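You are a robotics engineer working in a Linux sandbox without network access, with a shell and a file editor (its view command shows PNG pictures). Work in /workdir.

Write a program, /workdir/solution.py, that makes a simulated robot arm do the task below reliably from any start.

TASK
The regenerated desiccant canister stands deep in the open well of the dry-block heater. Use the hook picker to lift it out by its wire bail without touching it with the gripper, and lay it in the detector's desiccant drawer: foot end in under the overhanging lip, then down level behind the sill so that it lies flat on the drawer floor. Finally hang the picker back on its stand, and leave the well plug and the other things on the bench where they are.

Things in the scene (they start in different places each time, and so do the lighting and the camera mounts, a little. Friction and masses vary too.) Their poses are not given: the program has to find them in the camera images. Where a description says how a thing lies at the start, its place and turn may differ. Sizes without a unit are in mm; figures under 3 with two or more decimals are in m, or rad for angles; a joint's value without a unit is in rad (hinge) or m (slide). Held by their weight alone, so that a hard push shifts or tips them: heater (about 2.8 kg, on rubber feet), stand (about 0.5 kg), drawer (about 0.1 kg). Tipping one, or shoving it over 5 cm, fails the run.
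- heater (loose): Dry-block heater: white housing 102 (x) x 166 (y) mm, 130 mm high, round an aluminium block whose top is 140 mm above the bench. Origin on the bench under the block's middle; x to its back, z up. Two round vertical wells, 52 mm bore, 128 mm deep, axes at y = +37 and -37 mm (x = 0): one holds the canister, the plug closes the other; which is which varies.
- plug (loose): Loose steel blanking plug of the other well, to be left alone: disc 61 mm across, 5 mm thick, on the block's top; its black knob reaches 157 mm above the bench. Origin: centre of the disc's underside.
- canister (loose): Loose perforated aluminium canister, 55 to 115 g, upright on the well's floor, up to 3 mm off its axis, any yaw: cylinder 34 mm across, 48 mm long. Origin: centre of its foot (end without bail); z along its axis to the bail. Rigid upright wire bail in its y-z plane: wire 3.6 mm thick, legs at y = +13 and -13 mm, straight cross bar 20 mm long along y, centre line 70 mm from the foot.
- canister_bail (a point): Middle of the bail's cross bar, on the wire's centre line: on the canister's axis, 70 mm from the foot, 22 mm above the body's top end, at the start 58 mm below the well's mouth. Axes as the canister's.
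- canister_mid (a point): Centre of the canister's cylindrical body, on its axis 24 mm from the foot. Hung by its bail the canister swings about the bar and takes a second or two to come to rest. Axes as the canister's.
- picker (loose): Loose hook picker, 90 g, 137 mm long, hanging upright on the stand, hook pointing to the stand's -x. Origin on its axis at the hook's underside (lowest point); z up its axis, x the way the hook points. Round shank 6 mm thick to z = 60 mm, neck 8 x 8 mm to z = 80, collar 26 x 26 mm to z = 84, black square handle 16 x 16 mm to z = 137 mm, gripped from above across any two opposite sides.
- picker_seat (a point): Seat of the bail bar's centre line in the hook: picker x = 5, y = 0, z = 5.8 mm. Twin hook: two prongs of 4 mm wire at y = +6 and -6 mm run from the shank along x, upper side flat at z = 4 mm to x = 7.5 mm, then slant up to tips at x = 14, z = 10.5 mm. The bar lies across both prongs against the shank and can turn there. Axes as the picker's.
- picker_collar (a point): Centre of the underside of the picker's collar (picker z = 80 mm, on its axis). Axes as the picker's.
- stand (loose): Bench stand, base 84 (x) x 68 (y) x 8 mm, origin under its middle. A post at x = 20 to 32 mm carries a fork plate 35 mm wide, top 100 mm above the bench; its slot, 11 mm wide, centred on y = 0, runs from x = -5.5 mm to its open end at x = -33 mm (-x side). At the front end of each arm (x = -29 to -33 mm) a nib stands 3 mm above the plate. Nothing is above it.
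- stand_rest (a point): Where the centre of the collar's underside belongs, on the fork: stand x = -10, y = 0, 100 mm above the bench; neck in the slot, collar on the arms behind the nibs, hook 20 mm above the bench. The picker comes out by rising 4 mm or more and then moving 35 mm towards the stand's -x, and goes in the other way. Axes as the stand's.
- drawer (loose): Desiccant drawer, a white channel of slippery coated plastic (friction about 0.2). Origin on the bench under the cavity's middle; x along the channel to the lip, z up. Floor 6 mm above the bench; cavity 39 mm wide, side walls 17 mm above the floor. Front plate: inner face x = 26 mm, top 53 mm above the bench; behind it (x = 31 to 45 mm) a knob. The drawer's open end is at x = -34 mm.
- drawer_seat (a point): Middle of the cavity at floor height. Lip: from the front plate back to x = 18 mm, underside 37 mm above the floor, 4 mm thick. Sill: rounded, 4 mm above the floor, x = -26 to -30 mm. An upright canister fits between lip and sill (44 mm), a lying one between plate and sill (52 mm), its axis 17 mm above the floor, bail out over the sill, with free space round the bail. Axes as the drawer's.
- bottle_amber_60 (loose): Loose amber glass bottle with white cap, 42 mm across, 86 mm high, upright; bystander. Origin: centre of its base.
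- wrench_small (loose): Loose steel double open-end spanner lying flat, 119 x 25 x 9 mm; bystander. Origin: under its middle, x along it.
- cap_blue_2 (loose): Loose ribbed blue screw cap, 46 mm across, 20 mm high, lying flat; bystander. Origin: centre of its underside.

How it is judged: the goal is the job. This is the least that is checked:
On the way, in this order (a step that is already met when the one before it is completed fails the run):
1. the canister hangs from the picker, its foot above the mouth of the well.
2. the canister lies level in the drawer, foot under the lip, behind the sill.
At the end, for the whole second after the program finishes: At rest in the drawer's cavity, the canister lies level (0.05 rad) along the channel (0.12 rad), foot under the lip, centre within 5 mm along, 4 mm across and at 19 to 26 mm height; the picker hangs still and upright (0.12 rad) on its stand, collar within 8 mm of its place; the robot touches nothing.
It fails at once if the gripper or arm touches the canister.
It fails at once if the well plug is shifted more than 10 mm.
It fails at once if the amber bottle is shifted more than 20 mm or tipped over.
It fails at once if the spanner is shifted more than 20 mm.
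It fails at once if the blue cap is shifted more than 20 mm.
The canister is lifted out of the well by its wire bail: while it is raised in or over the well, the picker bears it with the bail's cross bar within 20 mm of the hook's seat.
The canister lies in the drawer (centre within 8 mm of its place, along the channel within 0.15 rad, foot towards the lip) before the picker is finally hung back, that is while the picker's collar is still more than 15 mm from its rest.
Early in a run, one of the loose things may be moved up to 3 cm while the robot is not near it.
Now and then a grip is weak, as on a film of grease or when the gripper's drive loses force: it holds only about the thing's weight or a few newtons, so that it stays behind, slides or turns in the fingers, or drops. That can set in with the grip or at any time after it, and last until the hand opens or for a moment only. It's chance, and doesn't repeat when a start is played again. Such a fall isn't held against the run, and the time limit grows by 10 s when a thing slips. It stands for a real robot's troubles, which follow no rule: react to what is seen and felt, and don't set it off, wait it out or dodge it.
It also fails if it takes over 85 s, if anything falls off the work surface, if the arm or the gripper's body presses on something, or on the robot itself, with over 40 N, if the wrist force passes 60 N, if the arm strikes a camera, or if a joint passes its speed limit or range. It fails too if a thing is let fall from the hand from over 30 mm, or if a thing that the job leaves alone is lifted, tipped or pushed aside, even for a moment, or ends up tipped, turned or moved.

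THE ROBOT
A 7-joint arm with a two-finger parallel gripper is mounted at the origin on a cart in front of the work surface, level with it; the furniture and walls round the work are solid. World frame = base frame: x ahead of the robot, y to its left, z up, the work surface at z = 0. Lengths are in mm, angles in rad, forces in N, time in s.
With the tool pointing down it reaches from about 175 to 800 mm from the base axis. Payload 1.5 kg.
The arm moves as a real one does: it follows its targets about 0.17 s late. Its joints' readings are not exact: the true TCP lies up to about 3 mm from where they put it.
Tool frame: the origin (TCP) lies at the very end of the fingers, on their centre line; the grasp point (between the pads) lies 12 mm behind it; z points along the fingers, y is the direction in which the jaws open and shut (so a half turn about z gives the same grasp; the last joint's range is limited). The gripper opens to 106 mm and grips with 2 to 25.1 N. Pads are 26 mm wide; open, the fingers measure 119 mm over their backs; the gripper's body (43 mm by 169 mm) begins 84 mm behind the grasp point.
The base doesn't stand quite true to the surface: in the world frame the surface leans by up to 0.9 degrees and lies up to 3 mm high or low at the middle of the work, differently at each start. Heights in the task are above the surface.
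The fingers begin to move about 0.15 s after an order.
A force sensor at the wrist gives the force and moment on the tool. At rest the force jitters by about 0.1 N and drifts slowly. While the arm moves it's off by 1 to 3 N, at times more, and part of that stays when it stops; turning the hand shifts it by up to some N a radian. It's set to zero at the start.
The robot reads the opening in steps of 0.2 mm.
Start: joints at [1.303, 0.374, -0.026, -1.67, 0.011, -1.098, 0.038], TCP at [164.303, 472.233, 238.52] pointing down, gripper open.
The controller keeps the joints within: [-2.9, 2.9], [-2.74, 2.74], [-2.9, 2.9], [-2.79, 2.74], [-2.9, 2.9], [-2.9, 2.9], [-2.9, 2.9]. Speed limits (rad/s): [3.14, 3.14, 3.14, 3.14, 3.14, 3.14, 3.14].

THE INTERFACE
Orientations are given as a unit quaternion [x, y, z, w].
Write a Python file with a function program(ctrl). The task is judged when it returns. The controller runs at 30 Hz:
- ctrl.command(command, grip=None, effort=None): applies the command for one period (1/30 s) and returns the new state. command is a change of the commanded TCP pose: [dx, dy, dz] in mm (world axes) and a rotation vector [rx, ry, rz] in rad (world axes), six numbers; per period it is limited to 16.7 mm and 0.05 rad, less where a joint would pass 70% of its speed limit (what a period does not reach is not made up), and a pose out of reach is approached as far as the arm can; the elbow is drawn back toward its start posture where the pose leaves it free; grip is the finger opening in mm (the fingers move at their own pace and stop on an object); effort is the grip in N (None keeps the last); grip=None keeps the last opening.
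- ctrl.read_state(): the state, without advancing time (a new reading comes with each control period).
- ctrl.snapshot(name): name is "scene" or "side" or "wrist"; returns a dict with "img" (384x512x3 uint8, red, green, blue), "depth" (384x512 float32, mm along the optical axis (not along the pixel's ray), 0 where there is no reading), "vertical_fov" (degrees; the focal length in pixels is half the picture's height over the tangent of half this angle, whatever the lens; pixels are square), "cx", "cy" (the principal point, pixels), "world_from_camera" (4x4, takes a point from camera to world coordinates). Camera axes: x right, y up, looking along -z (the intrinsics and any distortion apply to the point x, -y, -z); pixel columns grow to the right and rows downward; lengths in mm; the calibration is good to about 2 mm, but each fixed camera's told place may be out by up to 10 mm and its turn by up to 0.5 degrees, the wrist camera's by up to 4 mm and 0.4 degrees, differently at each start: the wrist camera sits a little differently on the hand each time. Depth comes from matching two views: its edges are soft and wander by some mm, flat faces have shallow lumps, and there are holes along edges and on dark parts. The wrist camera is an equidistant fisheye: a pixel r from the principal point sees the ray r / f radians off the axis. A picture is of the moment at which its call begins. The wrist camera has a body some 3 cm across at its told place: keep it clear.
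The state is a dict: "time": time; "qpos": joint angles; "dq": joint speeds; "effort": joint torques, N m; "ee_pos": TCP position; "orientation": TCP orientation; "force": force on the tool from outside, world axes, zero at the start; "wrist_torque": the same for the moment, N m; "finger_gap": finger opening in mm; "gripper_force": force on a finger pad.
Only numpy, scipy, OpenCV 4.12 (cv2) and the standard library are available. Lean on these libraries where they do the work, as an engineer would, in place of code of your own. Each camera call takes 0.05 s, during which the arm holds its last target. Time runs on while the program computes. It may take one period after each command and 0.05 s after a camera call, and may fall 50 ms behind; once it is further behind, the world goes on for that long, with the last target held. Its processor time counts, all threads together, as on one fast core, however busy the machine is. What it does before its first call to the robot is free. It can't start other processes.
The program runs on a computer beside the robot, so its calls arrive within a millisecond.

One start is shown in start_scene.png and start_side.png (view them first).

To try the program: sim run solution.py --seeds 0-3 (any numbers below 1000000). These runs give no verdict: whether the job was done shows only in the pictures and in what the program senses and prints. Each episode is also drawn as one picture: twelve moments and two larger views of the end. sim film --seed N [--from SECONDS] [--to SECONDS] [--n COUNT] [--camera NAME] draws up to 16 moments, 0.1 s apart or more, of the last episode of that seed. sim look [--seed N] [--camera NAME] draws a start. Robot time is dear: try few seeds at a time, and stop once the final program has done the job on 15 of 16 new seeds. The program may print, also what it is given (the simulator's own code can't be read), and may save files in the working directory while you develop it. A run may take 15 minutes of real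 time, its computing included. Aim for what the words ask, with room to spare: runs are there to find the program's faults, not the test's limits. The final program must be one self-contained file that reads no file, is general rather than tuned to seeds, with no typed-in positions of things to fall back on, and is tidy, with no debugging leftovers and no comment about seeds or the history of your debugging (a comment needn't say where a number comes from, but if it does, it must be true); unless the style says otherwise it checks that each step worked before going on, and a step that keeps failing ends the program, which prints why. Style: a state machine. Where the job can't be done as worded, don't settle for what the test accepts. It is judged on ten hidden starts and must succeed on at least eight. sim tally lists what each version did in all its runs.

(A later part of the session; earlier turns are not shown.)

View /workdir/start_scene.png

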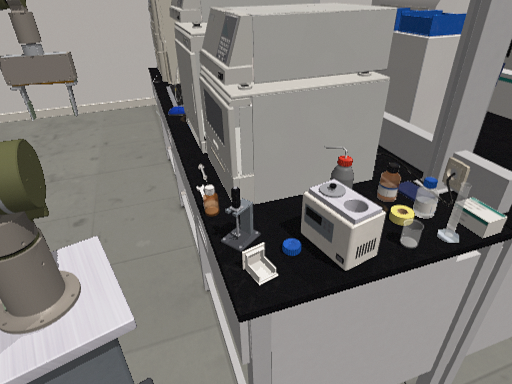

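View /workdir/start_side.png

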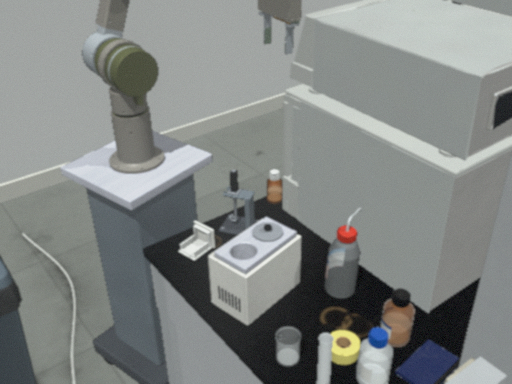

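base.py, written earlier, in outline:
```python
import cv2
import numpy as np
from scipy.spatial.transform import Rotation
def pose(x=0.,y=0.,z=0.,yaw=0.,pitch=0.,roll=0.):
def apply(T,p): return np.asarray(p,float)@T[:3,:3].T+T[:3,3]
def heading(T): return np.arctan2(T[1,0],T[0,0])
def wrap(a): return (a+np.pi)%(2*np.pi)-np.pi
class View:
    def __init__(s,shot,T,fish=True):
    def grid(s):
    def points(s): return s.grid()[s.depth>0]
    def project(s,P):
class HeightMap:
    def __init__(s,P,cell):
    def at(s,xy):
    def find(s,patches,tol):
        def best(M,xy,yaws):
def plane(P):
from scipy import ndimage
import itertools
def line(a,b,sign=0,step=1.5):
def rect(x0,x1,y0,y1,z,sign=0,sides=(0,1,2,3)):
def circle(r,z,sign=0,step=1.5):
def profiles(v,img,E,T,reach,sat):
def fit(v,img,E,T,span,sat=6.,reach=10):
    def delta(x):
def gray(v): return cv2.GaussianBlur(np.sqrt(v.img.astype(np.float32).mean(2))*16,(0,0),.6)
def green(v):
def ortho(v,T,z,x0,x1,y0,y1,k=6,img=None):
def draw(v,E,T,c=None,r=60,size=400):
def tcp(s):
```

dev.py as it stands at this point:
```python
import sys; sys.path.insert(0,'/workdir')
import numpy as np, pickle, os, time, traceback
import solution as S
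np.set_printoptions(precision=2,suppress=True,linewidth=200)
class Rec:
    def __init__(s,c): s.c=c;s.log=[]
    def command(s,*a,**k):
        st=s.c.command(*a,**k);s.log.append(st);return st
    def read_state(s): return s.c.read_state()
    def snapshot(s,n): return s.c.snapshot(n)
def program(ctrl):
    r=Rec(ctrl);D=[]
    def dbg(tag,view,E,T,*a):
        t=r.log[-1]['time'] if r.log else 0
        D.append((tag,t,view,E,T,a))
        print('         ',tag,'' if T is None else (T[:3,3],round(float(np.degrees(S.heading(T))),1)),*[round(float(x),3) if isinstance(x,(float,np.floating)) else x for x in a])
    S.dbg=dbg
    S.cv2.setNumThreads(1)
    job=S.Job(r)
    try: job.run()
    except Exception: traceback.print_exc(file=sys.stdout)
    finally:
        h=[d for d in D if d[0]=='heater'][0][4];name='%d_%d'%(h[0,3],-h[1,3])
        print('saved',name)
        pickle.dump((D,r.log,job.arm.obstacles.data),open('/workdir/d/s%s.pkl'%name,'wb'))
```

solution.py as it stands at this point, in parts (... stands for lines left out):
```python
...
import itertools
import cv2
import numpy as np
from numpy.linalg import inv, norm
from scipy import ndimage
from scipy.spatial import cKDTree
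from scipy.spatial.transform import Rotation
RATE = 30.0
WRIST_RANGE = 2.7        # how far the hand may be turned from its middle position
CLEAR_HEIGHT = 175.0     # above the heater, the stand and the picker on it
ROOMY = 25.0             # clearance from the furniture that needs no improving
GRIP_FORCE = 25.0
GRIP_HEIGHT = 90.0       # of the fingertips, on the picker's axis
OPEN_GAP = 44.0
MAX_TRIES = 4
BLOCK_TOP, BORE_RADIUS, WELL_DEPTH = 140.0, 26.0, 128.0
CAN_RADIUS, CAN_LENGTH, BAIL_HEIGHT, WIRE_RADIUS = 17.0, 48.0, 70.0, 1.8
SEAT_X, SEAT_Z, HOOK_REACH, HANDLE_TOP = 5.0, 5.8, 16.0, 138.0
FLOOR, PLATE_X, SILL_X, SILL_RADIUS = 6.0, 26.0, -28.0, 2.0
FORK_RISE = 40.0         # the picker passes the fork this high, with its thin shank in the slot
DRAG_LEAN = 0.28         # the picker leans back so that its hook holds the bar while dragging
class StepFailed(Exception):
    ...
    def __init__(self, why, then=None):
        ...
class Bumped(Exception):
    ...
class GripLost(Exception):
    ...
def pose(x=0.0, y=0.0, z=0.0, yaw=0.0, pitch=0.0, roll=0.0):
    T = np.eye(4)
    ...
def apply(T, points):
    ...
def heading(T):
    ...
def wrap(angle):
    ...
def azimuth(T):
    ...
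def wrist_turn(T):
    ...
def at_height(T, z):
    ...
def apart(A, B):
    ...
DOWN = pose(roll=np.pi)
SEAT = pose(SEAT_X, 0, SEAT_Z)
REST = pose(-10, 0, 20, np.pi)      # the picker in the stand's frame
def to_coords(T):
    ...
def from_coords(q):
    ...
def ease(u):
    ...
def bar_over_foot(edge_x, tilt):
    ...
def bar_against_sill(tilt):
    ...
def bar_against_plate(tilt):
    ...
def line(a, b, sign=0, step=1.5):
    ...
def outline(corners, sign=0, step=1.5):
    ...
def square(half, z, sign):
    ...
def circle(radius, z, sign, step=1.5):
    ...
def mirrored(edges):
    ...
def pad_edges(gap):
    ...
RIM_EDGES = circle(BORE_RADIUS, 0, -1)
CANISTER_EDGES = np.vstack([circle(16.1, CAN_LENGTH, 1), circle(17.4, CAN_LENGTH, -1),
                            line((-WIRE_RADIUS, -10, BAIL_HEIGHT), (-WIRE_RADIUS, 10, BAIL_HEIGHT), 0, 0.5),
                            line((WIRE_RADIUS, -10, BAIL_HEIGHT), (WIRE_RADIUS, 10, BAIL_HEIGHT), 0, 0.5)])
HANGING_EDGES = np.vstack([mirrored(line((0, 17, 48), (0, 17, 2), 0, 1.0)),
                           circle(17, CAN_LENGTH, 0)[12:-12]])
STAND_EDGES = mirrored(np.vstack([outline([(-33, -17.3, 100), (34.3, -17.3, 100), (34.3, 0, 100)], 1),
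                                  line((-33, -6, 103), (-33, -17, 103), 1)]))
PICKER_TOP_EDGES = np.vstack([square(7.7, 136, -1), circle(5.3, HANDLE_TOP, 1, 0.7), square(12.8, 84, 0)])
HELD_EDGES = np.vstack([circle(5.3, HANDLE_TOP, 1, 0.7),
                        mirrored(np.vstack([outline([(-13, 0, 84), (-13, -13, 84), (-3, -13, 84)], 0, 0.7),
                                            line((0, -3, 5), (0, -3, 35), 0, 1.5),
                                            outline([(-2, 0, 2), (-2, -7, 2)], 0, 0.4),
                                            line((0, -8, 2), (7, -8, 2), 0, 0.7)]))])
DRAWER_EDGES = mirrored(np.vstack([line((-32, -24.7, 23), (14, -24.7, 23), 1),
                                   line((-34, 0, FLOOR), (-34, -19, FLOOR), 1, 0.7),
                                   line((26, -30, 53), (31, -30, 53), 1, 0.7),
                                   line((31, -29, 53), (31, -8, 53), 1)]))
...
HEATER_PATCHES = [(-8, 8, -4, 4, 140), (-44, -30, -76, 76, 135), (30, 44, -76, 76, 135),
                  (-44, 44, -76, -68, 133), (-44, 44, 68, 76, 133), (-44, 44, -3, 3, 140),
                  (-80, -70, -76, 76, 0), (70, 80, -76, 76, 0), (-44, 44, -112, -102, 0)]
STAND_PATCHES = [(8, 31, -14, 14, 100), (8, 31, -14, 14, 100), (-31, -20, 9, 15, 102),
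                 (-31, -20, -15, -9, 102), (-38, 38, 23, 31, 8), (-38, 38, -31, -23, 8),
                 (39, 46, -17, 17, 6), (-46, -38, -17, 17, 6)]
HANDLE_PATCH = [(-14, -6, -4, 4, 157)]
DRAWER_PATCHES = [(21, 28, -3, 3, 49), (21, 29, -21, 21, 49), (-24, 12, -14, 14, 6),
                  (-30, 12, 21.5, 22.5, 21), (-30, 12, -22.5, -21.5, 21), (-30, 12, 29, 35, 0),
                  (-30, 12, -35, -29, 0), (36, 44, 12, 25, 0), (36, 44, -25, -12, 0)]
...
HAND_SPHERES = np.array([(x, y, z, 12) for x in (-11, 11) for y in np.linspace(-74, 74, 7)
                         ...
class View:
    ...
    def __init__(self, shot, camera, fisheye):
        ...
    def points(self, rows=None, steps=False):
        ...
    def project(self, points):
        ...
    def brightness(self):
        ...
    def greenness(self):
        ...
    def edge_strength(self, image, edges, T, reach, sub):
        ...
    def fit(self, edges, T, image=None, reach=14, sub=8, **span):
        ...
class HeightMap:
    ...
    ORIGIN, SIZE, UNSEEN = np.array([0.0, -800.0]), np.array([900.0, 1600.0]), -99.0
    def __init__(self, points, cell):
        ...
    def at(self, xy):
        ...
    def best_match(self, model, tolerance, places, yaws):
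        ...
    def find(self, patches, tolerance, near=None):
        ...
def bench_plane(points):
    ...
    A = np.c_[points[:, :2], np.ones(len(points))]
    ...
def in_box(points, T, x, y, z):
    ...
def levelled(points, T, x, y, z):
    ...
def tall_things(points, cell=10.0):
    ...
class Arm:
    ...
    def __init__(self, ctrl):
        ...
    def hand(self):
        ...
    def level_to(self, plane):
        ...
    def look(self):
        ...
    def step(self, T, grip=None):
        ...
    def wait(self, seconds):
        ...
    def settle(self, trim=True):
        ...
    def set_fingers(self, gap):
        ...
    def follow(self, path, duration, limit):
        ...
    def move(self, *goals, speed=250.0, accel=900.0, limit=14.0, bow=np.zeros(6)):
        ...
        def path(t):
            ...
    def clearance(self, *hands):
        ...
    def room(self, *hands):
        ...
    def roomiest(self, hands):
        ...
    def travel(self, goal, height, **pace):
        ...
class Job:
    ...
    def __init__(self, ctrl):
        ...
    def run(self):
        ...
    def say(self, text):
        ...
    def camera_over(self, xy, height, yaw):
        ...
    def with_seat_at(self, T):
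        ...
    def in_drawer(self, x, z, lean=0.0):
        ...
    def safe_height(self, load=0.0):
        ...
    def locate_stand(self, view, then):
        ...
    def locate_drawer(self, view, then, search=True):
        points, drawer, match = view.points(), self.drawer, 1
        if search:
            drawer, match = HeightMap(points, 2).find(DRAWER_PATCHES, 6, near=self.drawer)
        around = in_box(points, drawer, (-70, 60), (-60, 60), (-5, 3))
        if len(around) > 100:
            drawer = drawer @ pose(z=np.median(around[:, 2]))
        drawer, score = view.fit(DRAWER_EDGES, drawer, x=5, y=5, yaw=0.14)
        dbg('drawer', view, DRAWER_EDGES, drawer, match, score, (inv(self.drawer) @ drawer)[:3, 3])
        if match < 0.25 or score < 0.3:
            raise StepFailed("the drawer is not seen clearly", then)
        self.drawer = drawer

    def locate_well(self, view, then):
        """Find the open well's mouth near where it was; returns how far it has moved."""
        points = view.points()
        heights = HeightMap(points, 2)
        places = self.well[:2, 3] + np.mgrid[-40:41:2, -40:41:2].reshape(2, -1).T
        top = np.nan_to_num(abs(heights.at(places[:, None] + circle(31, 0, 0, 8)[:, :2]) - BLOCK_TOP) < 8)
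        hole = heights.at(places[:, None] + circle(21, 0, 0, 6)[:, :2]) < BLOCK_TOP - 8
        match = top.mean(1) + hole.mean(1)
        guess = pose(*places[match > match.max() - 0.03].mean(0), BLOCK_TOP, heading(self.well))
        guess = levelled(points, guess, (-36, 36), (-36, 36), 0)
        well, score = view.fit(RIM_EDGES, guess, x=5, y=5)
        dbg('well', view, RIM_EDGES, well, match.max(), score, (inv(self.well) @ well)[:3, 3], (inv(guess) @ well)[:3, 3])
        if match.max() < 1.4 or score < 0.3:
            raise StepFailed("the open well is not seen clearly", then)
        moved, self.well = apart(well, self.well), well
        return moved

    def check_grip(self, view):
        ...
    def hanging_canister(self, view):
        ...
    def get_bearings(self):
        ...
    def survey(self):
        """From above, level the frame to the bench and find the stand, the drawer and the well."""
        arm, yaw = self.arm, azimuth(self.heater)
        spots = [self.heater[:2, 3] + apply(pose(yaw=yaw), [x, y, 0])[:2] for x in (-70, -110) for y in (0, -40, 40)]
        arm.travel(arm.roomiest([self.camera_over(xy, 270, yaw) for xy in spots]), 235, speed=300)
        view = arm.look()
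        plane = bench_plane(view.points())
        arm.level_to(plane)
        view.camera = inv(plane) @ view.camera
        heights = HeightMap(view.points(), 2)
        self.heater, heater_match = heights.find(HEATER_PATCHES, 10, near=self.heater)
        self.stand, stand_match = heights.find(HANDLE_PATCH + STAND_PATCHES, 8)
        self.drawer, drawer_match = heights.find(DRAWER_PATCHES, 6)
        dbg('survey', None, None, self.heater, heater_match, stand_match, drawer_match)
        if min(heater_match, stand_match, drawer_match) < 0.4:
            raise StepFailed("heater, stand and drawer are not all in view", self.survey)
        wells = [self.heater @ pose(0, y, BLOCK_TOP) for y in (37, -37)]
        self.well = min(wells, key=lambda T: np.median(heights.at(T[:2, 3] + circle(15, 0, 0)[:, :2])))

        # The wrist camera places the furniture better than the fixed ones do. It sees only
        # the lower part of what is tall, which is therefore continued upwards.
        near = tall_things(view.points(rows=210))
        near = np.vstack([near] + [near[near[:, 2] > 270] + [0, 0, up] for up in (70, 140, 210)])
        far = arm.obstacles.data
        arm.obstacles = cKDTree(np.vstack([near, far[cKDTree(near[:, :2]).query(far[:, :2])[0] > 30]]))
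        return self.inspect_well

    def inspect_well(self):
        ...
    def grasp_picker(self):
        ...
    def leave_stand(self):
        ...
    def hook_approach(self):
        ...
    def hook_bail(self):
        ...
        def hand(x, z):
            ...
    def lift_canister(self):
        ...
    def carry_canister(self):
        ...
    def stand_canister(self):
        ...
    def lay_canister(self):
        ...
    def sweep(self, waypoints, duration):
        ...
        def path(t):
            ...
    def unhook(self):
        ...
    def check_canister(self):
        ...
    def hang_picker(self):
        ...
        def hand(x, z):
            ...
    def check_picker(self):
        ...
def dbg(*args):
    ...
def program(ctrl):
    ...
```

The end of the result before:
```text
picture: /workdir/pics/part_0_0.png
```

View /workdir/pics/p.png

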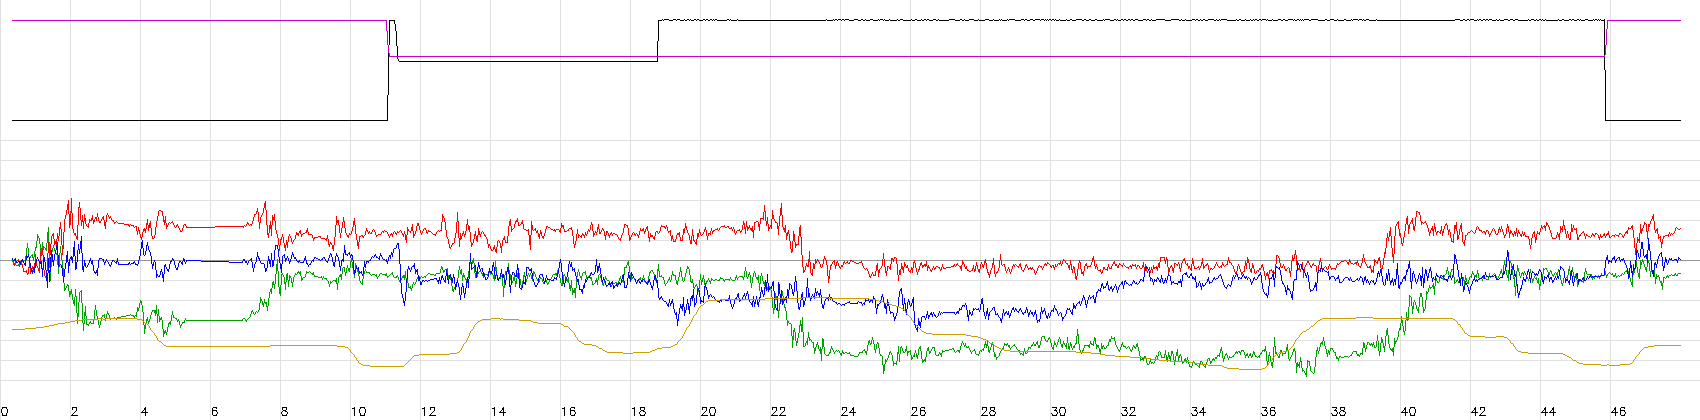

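```bash
cd /workdir; cat > a4.py <<'E'
import sys,pickle,cv2,numpy as np,solution as S,time
from base import ortho
np.set_printoptions(precision=2,suppress=True,linewidth=200)
D,log,_=pickle.load(open('d/s620_230.pkl','rb'))
ims=[]
for tag,t,v,E,T,a in D:
    if tag=='held':
        ims.append(np.vstack([ortho(v,T,z,-18,18,-18,18,10) for z in (2,84,138)]))
    if tag=='drawer':
        P=S.in_box(v.points(),T,(-60,60),(-60,60),(-9,60))
        def h(x0,x1,y0,y1):
            m=(P[:,0]>x0)&(P[:,0]<x1)&(abs(P[:,1])>y0)&(abs(P[:,1])<y1);return np.percentile(P[m,2],[10,50,90]) if m.sum() else None
        print(t,'floor',h(-20,0,0,12),'bench',h(-30,10,34,45),'wall',h(-30,0,21.5,23),'plate',h(27.5,29.5,0,25),'lip',h(20,23,0,15))
    if tag=='can':
        t0=time.process_time();v.fit(E,T,x=2,y=2,yaw=.14);t1=time.process_time();P=v.points();t2=time.process_time();H=S.HeightMap(P,2);print(t1-t0,t2-t1,time.process_time()-t2)
cv2.imwrite('pics/t.png',np.hstack(ims))
E
python3 a4.py; python3 -c "
import numpy,os;print([k for k in os.environ if 'THREAD' in k])"
```

View /workdir/pics/t.png

View /workdir/pics/part_0_0.png

```text
0.031860129999999875 0.12269074800000013 0.050687231999999804
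24.3 floor [3.51 4.64 5.74] bench [-0.93  0.29  1.44] wall [ 4.54  8.5  15.65] plate [44.81 46.02 48.24] lip [ 4.15 43.62 45.81]
26.9667 floor [3.1  4.01 5.12] bench [-1.19  0.07  1.16] wall [ 4.07 17.13 19.25] plate [49.63 49.75 49.87] lip None
38.3083 floor [34.21 36.36 37.91] bench [-0.94  0.32  1.51] wall [11.7  16.76 18.85] plate [47.48 49.56 50.45] lip [43.98 45.01 45.91]
[]
```

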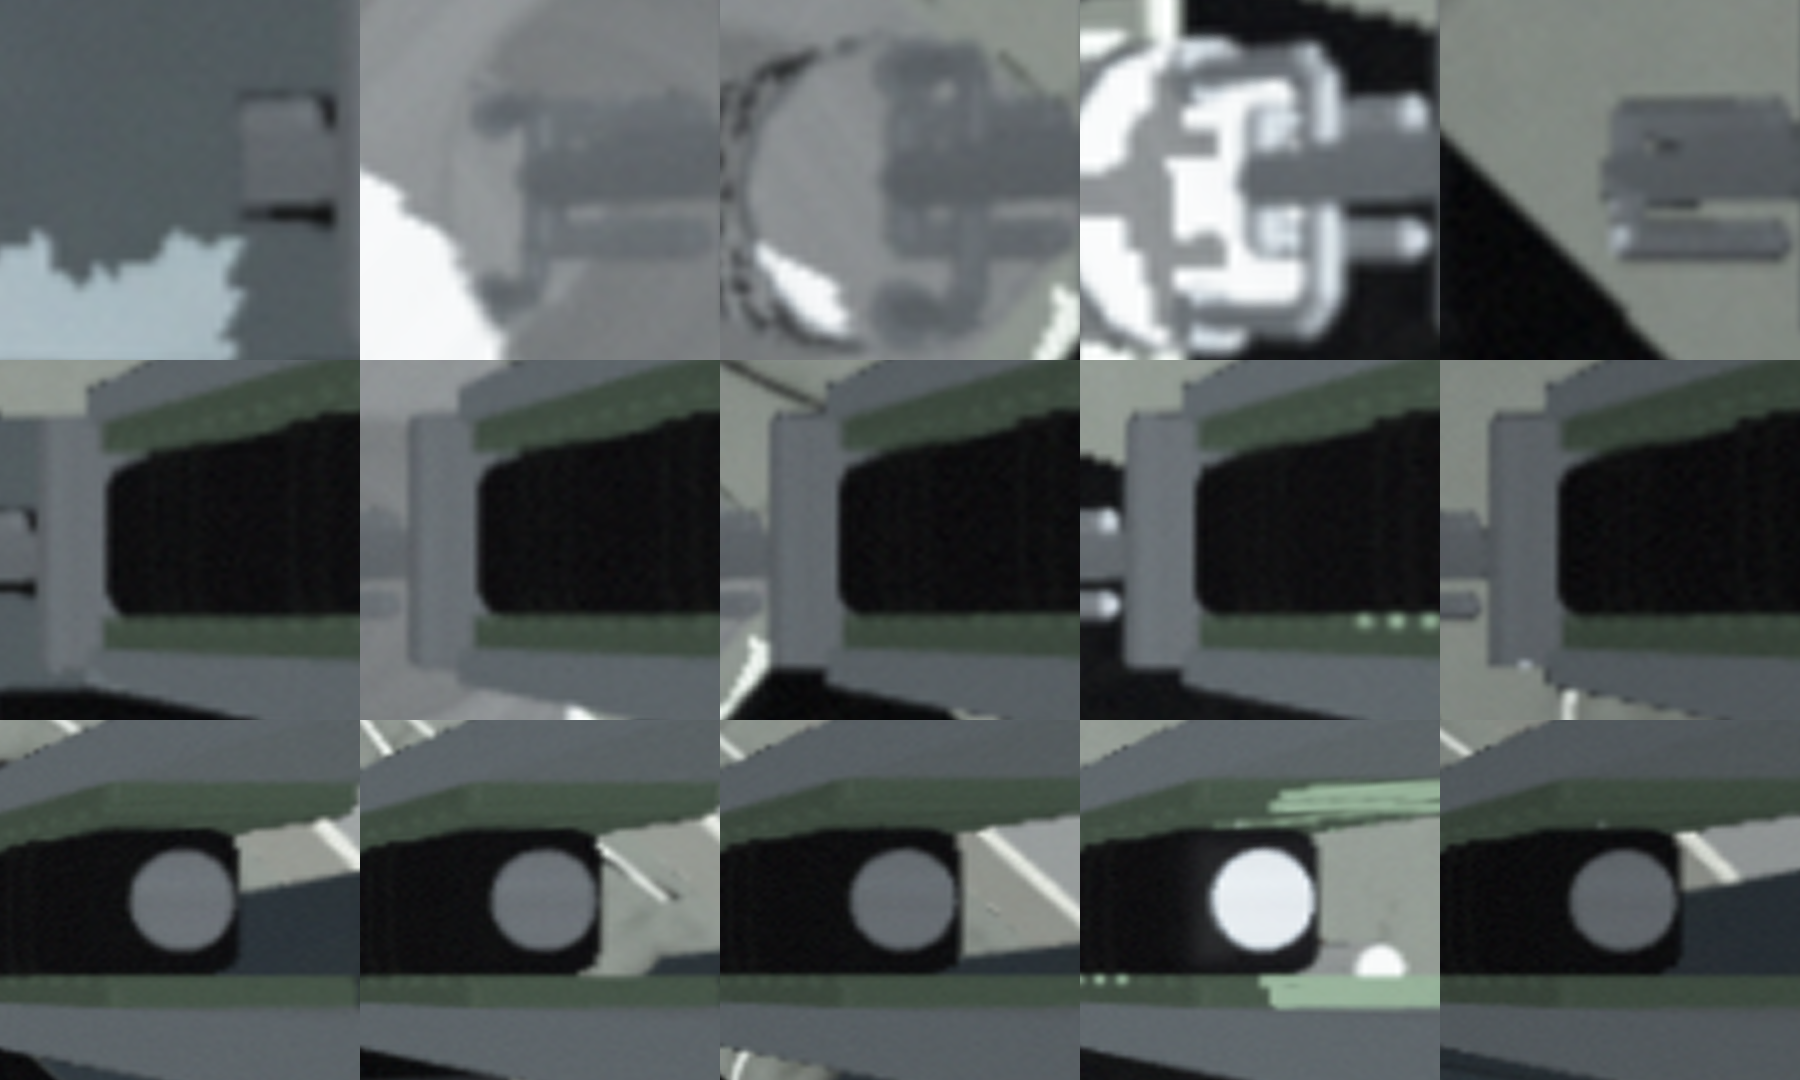

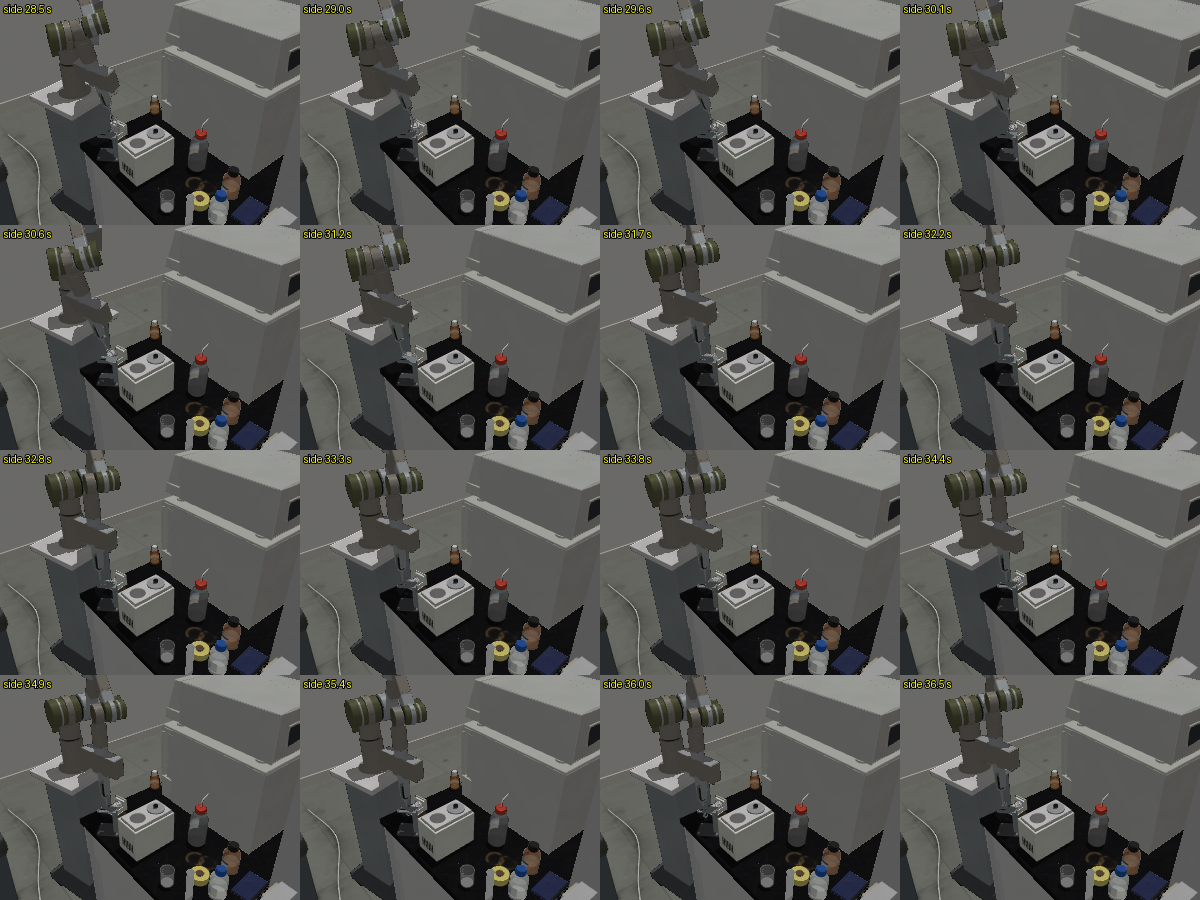

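```bash
cd /workdir; python3 - <<'E'
s=open('solution.py').read()
s=s.replace("""HELD_EDGES = np.vstack([circle(5.3, HANDLE_TOP, 1, 0.7),
""","""HELD_EDGES = np.vstack([circle(5.3, HANDLE_TOP, 1, 0.7), line((-6.2, -5, 84), (-6.2, 5, 84), 1, 0.3),
""")
s=s.replace("""        around = in_box(points, drawer, (-70, 60), (-60, 60), (-5, 3))
        if len(around) > 100:
            drawer = drawer @ pose(z=np.median(around[:, 2]))
""","""        drawer = levelled(points, at_height(drawer, self.drawer[2, 3]), (-22, 10), (-13, 13), FLOOR)
""")
s=s.replace("if min(heater_match, stand_match, drawer_match) < 0.4:","if heater_match < 0.25 or min(stand_match, drawer_match) < 0.4:")
s=s.replace("if match.max() < 1.4 or score < 0.3:","if match.max() < 1.3 or score < 0.2:")
s=s.replace("z - 11.5","z - 11")
open('solution.py','w').write(s)
s=open('dev.py').read()
s=s.replace("print('         ',tag,","print('   cpu %.2f'%(time.process_time()-c0),tag,").replace("r=Rec(ctrl);","r=Rec(ctrl);c0=time.process_time();")
s=s.replace("        print('saved',name)","""        print('saved',name)
        g=None
        for st in r.log:
            if g is None or abs(st['gripper_force']-g)>2: g=st['gripper_force'];print('(%.1f: %.1f N %.1f)'%(st['time'],g,st['finger_gap']),end=' ')
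        print()""")
open('dev.py','w').write(s)
E
sim run dev.py --seeds 1-8 > o1.txt; cut -c1-170 o1.txt | sed 's/array//g;s/np.float64//g;s/  */ /g' | grep -v -e ' pads ' -e ' down ' -e stood -e tipped -e laid -e printed -e heater
```

```text
seed 1: ran (50.4 s, 0.68 s of it while the program computed)
 peaks (forces smoothed over 0.04 s; joint_speed as a share of its limit): {'wrist_N': 2.22, 'joint_speed': 0.43}
 0.0 s get_bearings
 0.2 s survey
 cpu 3.56 survey (([ 649., -221., 0.]), 10.0) 0.569 0.778 0.757
 3.2 s inspect_well
 cpu 4.34 well (([ 662.66, -262.12, 139.95]), 10.0) 2.0 0.601 [ 6.31 -5.87 -0.05] [ 1.38 -0.93 0. ]
 cpu 4.39 can (([ 662.62, -261.09, 11.95]), 174.6) 744 151 0.396 [-0.19 0.52] [0.14 1.02] -0.038
 5.2 s grasp_picker
 cpu 4.57 stand (([ 529.65, -155.96, -0.15]), 66.1) 0.711 0.723 [-2.73 -2.31 -0.15]
 cpu 4.60 picker (([ 525.55, -165.07, 19.85]), -113.6) 0.741 [-9.99 0.06 20. ] 0.005
 cpu 5.13 held (([ 524.8 , -163.15, 59.6 ]), -113.6) 156 0.436 [-1.46 -1.5 -0.12]
 11.7 s leave_stand
 13.1 s hook_bail
 cpu 5.17 options [((19.3), (5.2)), ((-inf), (4.9))]
 cpu 5.33 held (([ 683.03, -264.68, 162.24]), 174.6) 157 0.626 [-0.39 1.41 -0.23]
 cpu 5.38 well (([ 663.17, -261.46, 139.87]), 10.0) 1.56 0.445 [ 0.62 0.56 -0.09] [-1. 2.88 0. ]
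 18.7 s lift_canister
 cpu 5.82 held (([ 668.9 , -261.09, 238.94]), 174.6) 152 0.638 [-0.37 -0.09 0.05]
 cpu 6.09 hang (([ 661.95, -261.63, 174.73]), 174.6) 485 [-5.51 1.25 48.12] 0.586 [1.85 1.19 0. ]
 20.6 s carry_canister
 cpu 6.34 drawer (([ 490.03, -266.79, -0.66]), 60.7) 0.735 0.833 [-1.66 -1.49 -0.66]
 26.6 s stand_canister
 cpu 6.55 held (([ 487.28, -273.78, 122.22]), 60.7) 155 0.612 [0.73 0.11 0.09]
 cpu 6.58 hang (([ 489.33, -270.46, 59.19]), 60.7) 670 [-4.76 0.29 48.27] 0.632 [ 0.74 -0.17 0. ]
 cpu 6.63 drawer (([ 490.14, -268.48, -0.65]), 62.0) 1 0.815 [-1.42 -0.92 0. ]
 28.4 s lay_canister
 34.0 s unhook
 35.9 s check_canister
 cpu 7.10 drawer (([ 491.15, -267.23, 0.22]), 62.3) 1 0.853 [ 1.58 -0.3 0.87]
 cpu 7.14 lying 240 -0.015 21.269
 37.7 s hang_picker
 cpu 7.82 held (([ 507.49, -204.6 , 114.99]), -113.9) 159 0.645 [-1.2 -0.26 0.08]
 cpu 7.90 stand (([ 529.62, -156.02, 0.02]), 66.3) 0.794 0.616 [-0.07 0.01 0.17]
 47.3 s check_picker
 cpu 8.15 stand (([ 529.57, -156.05, -0.33]), 66.2) 0.753 0.732 [-0.05 0.03 -0.35]
 cpu 8.18 picker (([ 524.4 , -168.48, 19.67]), -113.5) 0.731 [-13.46 -0.29 20. ] 0.006
 49.0 s done: the canister lies in the drawer and the picker hangs on its stand
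 saved 654_232
 (0.2: 0.0 N 106.0) (10.5: 25.0 N 15.8) (46.9: 0.0 N 16.7) 
seed 2: ran (50.26 s, 0.84 s of it while the program computed)
 peaks (forces smoothed over 0.04 s; joint_speed as a share of its limit): {'wrist_N': 2.21, 'joint_speed': 0.53}
 0.0 s get_bearings
 0.2 s survey
 cpu 2.88 survey (([ 551., -129., 0.]), -14.0) 0.579 0.823 0.903
 2.9 s inspect_well
 cpu 3.08 well (([ 550.04, -165.93, 139.78]), -14.0) 2.0 0.677 [ 8. 0.94 -0.22] [0.32 0.05 0. ]
 cpu 3.42 can (([ 550.14, -166.03, 11.78]), -88.4) 715 161 0.431 [-0.18 0.08] [ 0.13 -0.08] -0.028
 4.8 s grasp_picker
 cpu 3.60 stand (([ 411.55, -206.54, -0.25]), 66.3) 0.761 0.746 [ 2.07 -2.58 -0.25]
 cpu 3.63 picker (([ 407.38, -215.82, 19.75]), -113.1) 0.73 [-10.18 0.09 20. ] 0.01
 cpu 4.11 held (([ 409.48, -215.31, 59.74]), -113.1) 147 0.49 [-1.39 0.91 -0.03]
 11.0 s leave_stand
 12.4 s hook_bail
 cpu 4.15 options [((19.1), (5.3)), ((19.8), (5.3))]
 cpu 4.39 held (([ 551.49, -186.75, 162.45]), 91.6) 151 0.623 [-0.46 -0.72 0.08]
 cpu 4.46 well (([ 550.66, -164.65, 139.35]), -14.0) 1.56 0.566 [ 0.3 1.39 -0.43] [0.3 1.39 0. ]
 20.0 s lift_canister
 cpu 5.97 held (([ 550.77, -169.29, 239.05]), 91.6) 145 0.63 [ 0.76 0.06 -0.01]
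 cpu 6.01 hang (([ 550.58, -167.49, 174.89]), 91.6) 486 [-7.36 -0.47 47.31] 0.576 [-3.14 0.14 0. ]
 21.9 s carry_canister
 cpu 6.22 drawer (([441.61, -51.68, -1.52]), 89.9) 0.671 0.771 [-2.18 1.39 -1.52]
 27.0 s stand_canister
 cpu 7.07 held (([442.21, -59.02, 121.21]), 89.9) 152 0.652 [ 0.38 -0.14 -0. ]
 cpu 7.11 hang (([442.38, -56.41, 58.17]), 89.9) 662 [-5.7 -0.51 47.29] 0.614 [-0.58 -0.17 0. ]
 cpu 7.15 drawer (([443.1 , -52.47, -1.51]), 90.5) 1 0.789 [-0.79 -1.49 0.01]
 28.9 s lay_canister
 34.6 s unhook
 36.4 s check_canister
 cpu 7.68 drawer (([443.47, -50.77, -1.51]), 90.6) 1 0.838 [ 1.7 -0.39 0. ]
 cpu 7.71 lying 242 0.026 22.355
 38.2 s hang_picker
 cpu 8.36 held (([ 389.75, -255.57, 114.23]), -113.7) 150 0.671 [-0.95 0.88 -0.11]
 cpu 8.44 stand (([ 411.72, -206.46, -0.18]), 66.2) 0.836 0.789 [ 0.14 -0.12 0.07]
 47.1 s check_picker
 cpu 8.71 stand (([ 411.59, -206.49, -0.33]), 66.2) 0.743 0.754 [-0.08 0.1 -0.14]
 cpu 8.74 picker (([ 407.13, -218.55, 19.67]), -112.8) 0.731 [-12.83 -0.77 20. ] 0.018
 48.9 s done: the canister lies in the drawer and the picker hangs on its stand
 saved 556_124
 (0.2: 0.0 N 106.0) (9.9: 25.0 N 15.8) (46.7: 0.0 N 16.7) 
seed 3: ran (48.79 s, 0.97 s of it while the program computed)
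 peaks (forces smoothed over 0.04 s; joint_speed as a share of its limit): {'wrist_N': 2.34, 'joint_speed': 0.44}
 0.0 s get_bearings
 0.2 s survey
 cpu 2.70 survey (([ 649., -228., 0.]), -2.0) 0.574 0.711 0.629
 3.3 s inspect_well
 cpu 3.26 well (([ 654.57, -267.34, 140.01]), -2.0) 2.0 0.62 [ 6.94 -2.13 0.01] [ 0.91 -1.34 0. ]
 cpu 3.31 can (([ 655.03, -266.63, 12.01]), -55.9) 796 149 0.46 [0.28 1. ] [0.44 0.73] -0.015
 5.2 s grasp_picker
 cpu 3.64 stand (([ 507.07, -170.14, -0.05]), 35.3) 0.74 0.617 [ 0.07 -2.11 -0.05]
 cpu 3.66 picker (([ 499.09, -175.74, 19.95]), -144.8) 0.715 [-9.75 0.03 20. ] -0.0
 cpu 3.88 held (([ 500.18, -174.34, 59.12]), -144.8) 151 0.417 [-1.76 -0.38 -0.35]
 10.9 s leave_stand
 12.3 s hook_bail
 cpu 3.93 options [((15.6), (4.6)), ((20.4), (5.5))]
 cpu 4.17 held (([ 665.65, -282.24, 162.68]), 124.1) 162 0.516 [ 1.52 0.05 -0.07]
 cpu 4.22 well (([ 655.23, -264.23, 140.01]), -2.0) 1.565 0.288 [ 0.55 3.13 -0. ] [-1.52 5.06 0. ]
 18.4 s lift_canister
 cpu 4.67 held (([ 660.67, -271.1 , 238.65]), 124.1) 162 0.535 [-3.76 0.11 -0.04]
 cpu 4.71 hang (([ 655. , -266.87, 174.28]), 124.1) 425 [-7.14 2.13 47.75] 0.555 [1.49 2.33 0. ]
 20.3 s carry_canister
 cpu 4.98 drawer (([ 420.72, -229.48, 0.02]), 66.2) 0.613 0.822 [-0.93 -2.42 0.02]
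 25.7 s stand_canister
 cpu 5.41 held (([ 417.58, -242.21, 120.89]), 66.2) 155 0.669 [-5.04 -0.11 -0.4 ]
 cpu 5.45 hang (([ 418.87, -236.56, 57.7 ]), 66.2) 679 [-4.57 1.16 48.49] 0.557 [2.18 1.11 0. ]
 cpu 5.53 drawer (([ 421. , -230.81, -0.65]), 67.1) 1 0.799 [-1.1 -0.79 -0.66]
 27.6 s lay_canister
 33.3 s unhook
 35.1 s check_canister
 cpu 6.03 drawer (([ 422.41, -228.47, 2.2 ]), 67.5) 1 0.826 [ 2.7 -0.39 2.85]
 cpu 6.06 lying 245 0.033 19.701
 36.9 s hang_picker
 cpu 6.34 held (([ 460.23, -202.66, 114.91]), -144.7) 155 0.628 [ 2.2 0.02 -0.04]
 cpu 6.40 stand (([ 507.09, -169.67, -0.06]), 35.1) 0.868 0.656 [ 0.29 0.38 -0. ]
 45.5 s check_picker
 cpu 6.69 stand (([ 506.95, -169.99, -0.16]), 35.3) 0.736 0.617 [-0.3 -0.19 -0.1 ]
 cpu 6.72 picker (([ 496.75, -177.4 , 19.84]), -144.9) 0.714 [-12.61 -0.16 20. ] -0.002
 47.3 s done: the canister lies in the drawer and the picker hangs on its stand
 saved 654_228
 (0.2: 0.0 N 106.0) (9.8: 25.0 N 15.8) (45.1: 0.0 N 16.7) 
seed 4: ran (51.93 s, 0.42 s of it while the program computed)
 peaks (forces smoothed over 0.04 s; joint_speed as a share of its limit): {'wrist_N': 4.11, 'joint_speed': 0.49}
 0.0 s get_bearings
 0.2 s survey
 cpu 3.23 survey (([ 612., -222., 0.]), -12.0) 0.562 0.748 0.671
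 3.3 s inspect_well
 cpu 3.41 well (([ 608.61, -262.5 , 139.64]), -12.0) 2.0 0.6 [ 5.11 -3.32 -0.36] [ 1.1 -0.08 0. ]
 cpu 3.47 can (([ 607.73, -262.13, 11.64]), -67.7) 724 144 0.518 [-1.03 0.69] [-0.94 0.18] 0.02
 5.1 s grasp_picker
 cpu 3.68 stand (([ 488.5 , -181.57, -0.42]), 87.2) 0.779 0.687 [-0.57 -2.5 -0.42]
 cpu 3.71 picker (([ 488.05, -191.38, 19.58]), -91.7) 0.653 [-9.82 -0.04 20. ] 0.02
 cpu 4.34 held (([ 487.81, -189.67, 60.2 ]), -91.7) 157 0.404 [-2.01 -1.31 -0.09]
 12.0 s leave_stand
 13.4 s hook_bail
 cpu 4.39 options [((16.6), (4.3)), ((20.8), (5.9))]
 cpu 4.66 held (([ 613.51, -279.96, 161.58]), 112.3) 163 0.589 [1.69 1.48 0.02]
 cpu 4.73 well (([ 608.59, -263.81, 139.64]), -12.0) 1.565 0.475 [ 0.25 -1.29 0.01] [1.51 0. 0. ]
 21.0 s lift_canister
 cpu 5.50 held (([ 610.09, -268.47, 238.85]), 112.3) 164 0.618 [-0.25 -0.21 -0.1 ]
 cpu 5.54 hang (([ 608.94, -262.5 , 174.65]), 112.3) 450 [-7.41 -0.73 47.94] 0.581 [ 0.97 -1.21 0. ]
 22.9 s carry_canister
 cpu 5.74 drawer (([462.17, -68.99, -1.29]), 89.4) 0.558 0.782 [-1.49 -1.17 -1.29]
 28.3 s stand_canister
 cpu 5.97 held (([461.04, -77.13, 121.21]), 89.4) 167 0.668 [-0.15 -0.14 0.02]
 cpu 6.01 hang (([461.7 , -73.85, 58.16]), 89.4) 657 [-5.46 -0.65 47.77] 0.628 [ 0.07 -0.63 0. ]
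 cpu 6.06 drawer (([462.98, -70.48, -1.23]), 90.6) 1 0.807 [-1.48 -0.83 0.06]
 30.2 s lay_canister
 35.8 s unhook
 37.7 s check_canister
 cpu 6.51 drawer (([463.26, -68.9 , -1.23]), 90.9) 1 0.832 [ 1.58 -0.3 0. ]
 cpu 6.54 lying 242 0.009 22.069
 39.5 s hang_picker
 cpu 6.82 held (([ 486.11, -236.05, 114.58]), -92.8) 160 0.677 [-0.03 0.62 0.01]
 cpu 6.88 stand (([ 488.32, -184.53, -0.36]), 89.0) 0.834 0.69 [-2.97 0.03 0.06]
 48.9 s check_picker
 cpu 7.17 stand (([ 488.18, -184.64, -0.5 ]), 89.2) 0.755 0.675 [-0.11 0.14 -0.14]
 cpu 7.20 picker (([ 487.92, -197.36, 19.5 ]), -93.2) 0.62 [-12.72 0.08 20. ] -0.042
 50.6 s done: the canister lies in the drawer and the picker hangs on its stand
 saved 612_232
 (0.2: 0.0 N 106.0) (10.6: 25.0 N 15.8) (48.5: 0.0 N 16.7) 
seed 5: ran (49.27 s, 1.28 s of it while the program computed)
 peaks (forces smoothed over 0.04 s; joint_speed as a share of its limit): {'wrist_N': 2.07, 'joint_speed': 0.43}
 0.0 s get_bearings
 0.3 s survey
 cpu 1.88 survey (([ 630., -232., 0.]), -8.0) 0.521 0.759 0.814
 3.3 s inspect_well
 cpu 3.35 well (([ 640.06, -199.32, 140.89]), -8.0) 2.0 0.702 [ 5.41 -3.23 0.89] [ 0.55 -0.28 0. ]
 cpu 4.19 can (([ 638.5 , -199.66, 12.89]), -88.6) 727 142 0.393 [-2.26 -0.38] [-1.49 -0.56] -0.07
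 5.1 s grasp_picker
 cpu 5.58 stand (([ 518.22, -139.07, 1.12]), 35.7) 0.742 0.734 [ 0.96 -0.24 1.12]
 cpu 5.61 picker (([ 509.91, -144.88, 21.12]), -144.5) 0.801 [-10.14 0.14 20. ] -0.003
 cpu 6.49 held (([ 510.41, -143. , 60.79]), -144.5) 168 0.43 [-1.65 -1.02 0.22]
 10.7 s leave_stand
 12.1 s hook_bail
 cpu 6.53 options [((17.4), (4.9)), ((18.4), (4.5))]
 cpu 6.95 held (([ 637.7 , -219.35, 163.54]), 91.4) 158 0.687 [ 0.22 1.23 -0.11]
 cpu 7.00 well (([ 640.85, -199.27, 140.19]), -8.0) 1.571 0.536 [ 0.78 0.16 -0.69] [-0.49 2. 0. ]
 19.0 s lift_canister
 cpu 7.56 held (([ 639.41, -204.58, 238.88]), 91.4) 167 0.72 [ 0.4 -0.23 -0.07]
 cpu 7.60 hang (([ 637.5 , -199.35, 174.7 ]), 91.4) 486 [-6.29 0.31 47.18] 0.552 [0.31 1.77 0. ]
 20.9 s carry_canister
 cpu 8.10 drawer (([ 438.97, -230.07, -1.5 ]), 68.2) 0.434 0.389 [11.89 28.37 -1.5 ]
 26.1 s stand_canister
 cpu 10.55 held (([ 437.59, -237.79, 121.3 ]), 68.2) 162 0.668 [ 0.58 -0. 0.11]
 cpu 10.59 hang (([ 438.75, -234.93, 58.27]), 68.2) 659 [-4.78 0.34 47.12] 0.749 [-0.09 -0. 0. ]
 cpu 10.71 drawer (([ 436.67, -234.5 , -0.48]), 71.2) 1 0.596 [-4.97 0.49 1.02]
 28.1 s lay_canister
 33.8 s unhook
 35.6 s check_canister
 cpu 11.21 drawer (([ 437.53, -234.16, -0.48]), 72.0) 1 0.816 [ 0.6 -0.71 0. ]
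 cpu 11.24 lying 241 0.017 21.926
 37.4 s hang_picker
 cpu 12.06 held (([ 473.53, -170.7 , 116.13]), -144.3) 162 0.641 [-0.12 0.08 -0.02]
 cpu 12.12 stand (([ 518.53, -138.71, 0.94]), 35.6) 0.843 0.684 [ 0.46 0.12 -0.18]
 46.1 s check_picker
 cpu 12.46 stand (([ 518.28, -138.99, 1.08]), 35.4) 0.766 0.715 [-0.36 -0.09 0.14]
 cpu 12.50 picker (([ 508.79, -146.36, 21.08]), -144.9) 0.788 [-12.01 -0.51 20. ] -0.005
 47.8 s done: the canister lies in the drawer and the picker hangs on its stand
 saved 630_236
 (0.3: 0.0 N 106.0) (9.5: 25.0 N 15.8) (45.7: 0.0 N 16.7) 
seed 6: ran (49.83 s, 0.65 s of it while the program computed)
 peaks (forces smoothed over 0.04 s; joint_speed as a share of its limit): {'wrist_N': 2.11, 'joint_speed': 0.55}
 0.0 s get_bearings
 0.2 s survey
 cpu 2.26 survey (([ 626., -182., 0.]), -4.0) 0.571 0.737 0.858
 3.1 s inspect_well
 cpu 2.40 well (([ 634.32, -148. , 140.68]), -4.0) 2.0 0.65 [ 5.93 -2.5 0.68] [ 0.97 -0.44 0. ]
 cpu 2.45 can (([ 636.18, -147.42, 12.68]), 151.3) 732 145 0.371 [2.01 0.89] [1.81 0.71] 0.048
 4.9 s grasp_picker
 cpu 2.60 stand (([ 401.18, -200.94, 0.88]), 65.3) 0.765 0.752 [-3.57 -1.31 0.88]
 cpu 2.62 picker (([ 396.91, -209.83, 20.88]), -114.9) 0.758 [-9.86 0.16 20. ] -0.004
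 cpu 2.80 held (([ 397.58, -208.98, 61.34]), -114.9) 156 0.487 [-1.05 -0.54 0.37]
 10.8 s leave_stand
 12.2 s hook_bail
 cpu 2.85 options [((15.7), (3.5)), ((-inf), (6.2))]
 cpu 3.07 held (([ 652.64, -156.95, 163.16]), 151.2) 164 0.687 [ 0.58 0.47 -0.11]
 cpu 3.17 well (([ 633.92, -147.25, 140.35]), -4.0) 1.518 0.513 [-0.45 0.72 -0.33] [-3.51 1.51 0. ]
 18.4 s lift_canister
 cpu 5.35 held (([ 640.87, -149.26, 238.96]), 151.3) 160 0.707 [-0.27 -0.08 0.02]
 cpu 5.53 hang (([ 636.97, -147.01, 174.75]), 151.3) 522 [-7.13 0.86 47.59] 0.555 [-0.5 -0.1 0. ]
 20.2 s carry_canister
 cpu 6.25 drawer (([482.88, -81.46, -0.69]), 59.5) 0.682 0.795 [ 8.53 -25.25 -0.69]
 25.9 s stand_canister
 cpu 7.19 held (([478.68, -88.02, 122.05]), 59.5) 164 0.695 [ 0.33 0.11 -0. ]
 cpu 7.23 hang (([480.25, -85.37, 59.02]), 59.5) 718 [-4.98 -0.13 47.57] 0.691 [-0.09 0. 0. ]
 cpu 7.27 drawer (([481.62, -82.22, -0.64]), 59.6) 1 0.824 [-1.3 0.7 0.04]
 27.9 s lay_canister
 33.6 s unhook
 35.4 s check_canister
 cpu 7.76 drawer (([482.13, -80.77, -0.64]), 59.0) 1 0.837 [1.51 0.3 0. ]
 cpu 7.79 lying 251 0.003 21.78
 37.2 s hang_picker
 cpu 8.09 held (([ 378.12, -250.45, 115.92]), -114.7) 162 0.687 [0.03 0.03 0.16]
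 cpu 8.16 stand (([ 401.21, -200.69, 0.86]), 64.9) 0.827 0.79 [ 0.23 0.07 -0.03]
 46.8 s check_picker
 cpu 8.46 stand (([ 400.98, -201.01, 0.81]), 65.0) 0.728 0.747 [-0.38 0.08 -0.04]
 cpu 8.49 picker (([ 395.62, -212.15, 20.81]), -114.6) 0.763 [-12.36 0.15 20. ] 0.008
 48.5 s done: the canister lies in the drawer and the picker hangs on its stand
 saved 632_178
 (0.2: 0.0 N 106.0) (9.7: 25.0 N 15.8) (46.4: 0.0 N 16.7) 
seed 7: ran (12.45 s, 0.6 s of it while the program computed)
 peaks (forces smoothed over 0.04 s; joint_speed as a share of its limit): {'wrist_N': 0.93, 'joint_speed': 0.55}
 0.0 s get_bearings
 0.4 s survey
 cpu 2.59 survey (([ 635., -151., 0.]), -10.0) 0.533 0.723 0.873
 3.3 s inspect_well
 cpu 2.73 well (([ 632.4 , -193.47, 141.28]), -10.0) 2.0 0.672 [ 4.81 -5.28 1.28] [-0.37 -0.35 0. ]
 cpu 2.79 can (([ 632.57, -193.39, 13.28]), -126.5) 814 144 0.435 [0.09 0.14] [0.15 0.11] 0.095
 5.2 s grasp_picker
 cpu 3.27 stand (([ 450.82, -227.31, 0.83]), 38.9) 0.762 0.695 [1.06 0.23 0.83]
 cpu 3.29 picker (([ 442.85, -233.54, 20.83]), -141.5) 0.723 [-10.11 0.16 20. ] -0.007
 cpu 3.78 held (([ 443.84, -233.33, 21.14]), -141.5) 104 0.441 [ -1.14 0.92 -39. ]
 10.6 s leave_stand
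 11.2 s leave_stand failed: the picker fell out of the hand
 11.2 s giving up
 saved 632_158
 (0.4: 0.0 N 106.0) (9.5: 25.0 N 15.8) (9.7: 18.7 N 16.0) (9.7: 5.9 N 16.0) (9.7: 2.9 N 16.0) (11.1: 0.0 N 11.4) 
seed 8: ran (50.45 s, 1.77 s of it while the program computed)
 peaks (forces smoothed over 0.04 s; joint_speed as a share of its limit): {'wrist_N': 2.29, 'joint_speed': 0.51}
 0.0 s get_bearings
 0.6 s survey
 cpu 5.18 survey (([ 587., -225., 0.]), 6.0) 0.575 0.817 0.759
 3.6 s inspect_well
 cpu 5.68 well (([ 588.39, -191.52, 140.4 ]), 6.0) 2.0 0.617 [ 4.88 -3.85 0.4 ] [ 1.22 -0.44 0. ]
 cpu 6.93 can (([ 590.37, -191.72, 12.4 ]), 158.8) 737 149 0.407 [ 2.12 -0.23] [ 1.95 -0.41] -0.152
 5.8 s grasp_picker
 cpu 7.15 stand (([ 470.44, -249.35, 0.23]), 64.9) 0.714 0.711 [-0.15 -1.75 0.23]
 cpu 7.18 picker (([ 465.82, -258.43, 20.23]), -115.1) 0.79 [-10.19 0.33 20. ] -0.0
 cpu 7.61 held (([ 467.6 , -257.76, 60.5 ]), -115.1) 154 0.45 [-1.36 0.6 0.2 ]
 11.9 s leave_stand
 13.3 s hook_bail
 cpu 7.68 options [((15.3), (3.2)), ((-inf), (7.1))]
 cpu 7.91 held (([ 608.02, -198.34, 162.67]), 158.8) 157 0.63 [ 0.58 -0.29 -0.07]
 cpu 7.97 well (([ 589.96, -191.32, 140.17]), 6.0) 1.565 0.439 [ 1.58 0.03 -0.24] [2.68 0.92 0. ]
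 19.3 s lift_canister
 cpu 8.86 held (([ 597.35, -193.46, 239.11]), 158.8) 160 0.643 [-0.31 0.02 -0.06]
 cpu 8.89 hang (([ 592.67, -190.97, 174.9 ]), 158.8) 506 [-7.14 0.39 47.6 ] 0.587 [ 0.25 -0.63 0. ]
 21.2 s carry_canister
 cpu 9.12 drawer (([ 412.59, -169.66, -1.33]), 65.3) 0.629 0.788 [-0.03 0.23 -1.33]
 26.6 s stand_canister
 cpu 9.32 held (([ 408.69, -176.69, 121.57]), 65.3) 161 0.684 [ 0.13 -0. 0.05]
 cpu 9.35 hang (([ 410.55, -174.16, 58.52]), 65.3) 686 [-5.53 -0.09 47.64] 0.583 [-0.13 -0.63 0. ]
 cpu 9.40 drawer (([ 413.65, -171.14, -1.07]), 65.6) 1 0.814 [-0.91 -1.58 0.26]
 28.4 s lay_canister
 34.1 s unhook
 36.0 s check_canister
 cpu 10.09 drawer (([ 414.2 , -169.62, -1.07]), 65.9) 1 0.841 [1.61 0.12 0. ]
 cpu 10.12 lying 242 0.001 22.475
 37.8 s hang_picker
 cpu 11.13 held (([ 446.48, -298.76, 114.93]), -115.1) 159 0.623 [ 0. 0.19 -0.02]
 cpu 11.21 stand (([ 470.54, -249.17, 0.3 ]), 64.8) 0.859 0.677 [ 0.21 -0.02 0.07]
 47.2 s check_picker
 cpu 11.71 stand (([ 470.38, -249.29, 0.07]), 64.8) 0.738 0.734 [-0.18 0.1 -0.23]
 cpu 11.74 picker (([ 466.08, -261.21, 20.07]), -115.2) 0.778 [-12.62 -1.18 20. ] 0.0
 48.9 s done: the canister lies in the drawer and the picker hangs on its stand
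 saved 596_238
 (0.6: 0.0 N 106.0) (10.7: 25.0 N 15.8) (46.8: 0.0 N 16.7) 
seed 1 drawn, picture: /workdir/pics/film_27_1.png
seed 2 drawn, picture: /workdir/pics/film_27_2.png
seed 3 drawn, picture: /workdir/pics/film_27_3.png
seed 4 drawn, picture: /workdir/pics/film_27_4.png
seed 5 drawn, picture: /workdir/pics/film_27_5.png
seed 6 drawn, picture: /workdir/pics/film_27_6.png
seed 7 drawn, picture: /workdir/pics/film_27_7.png
seed 8 drawn, picture: /workdir/pics/film_27_8.png
8 run
```

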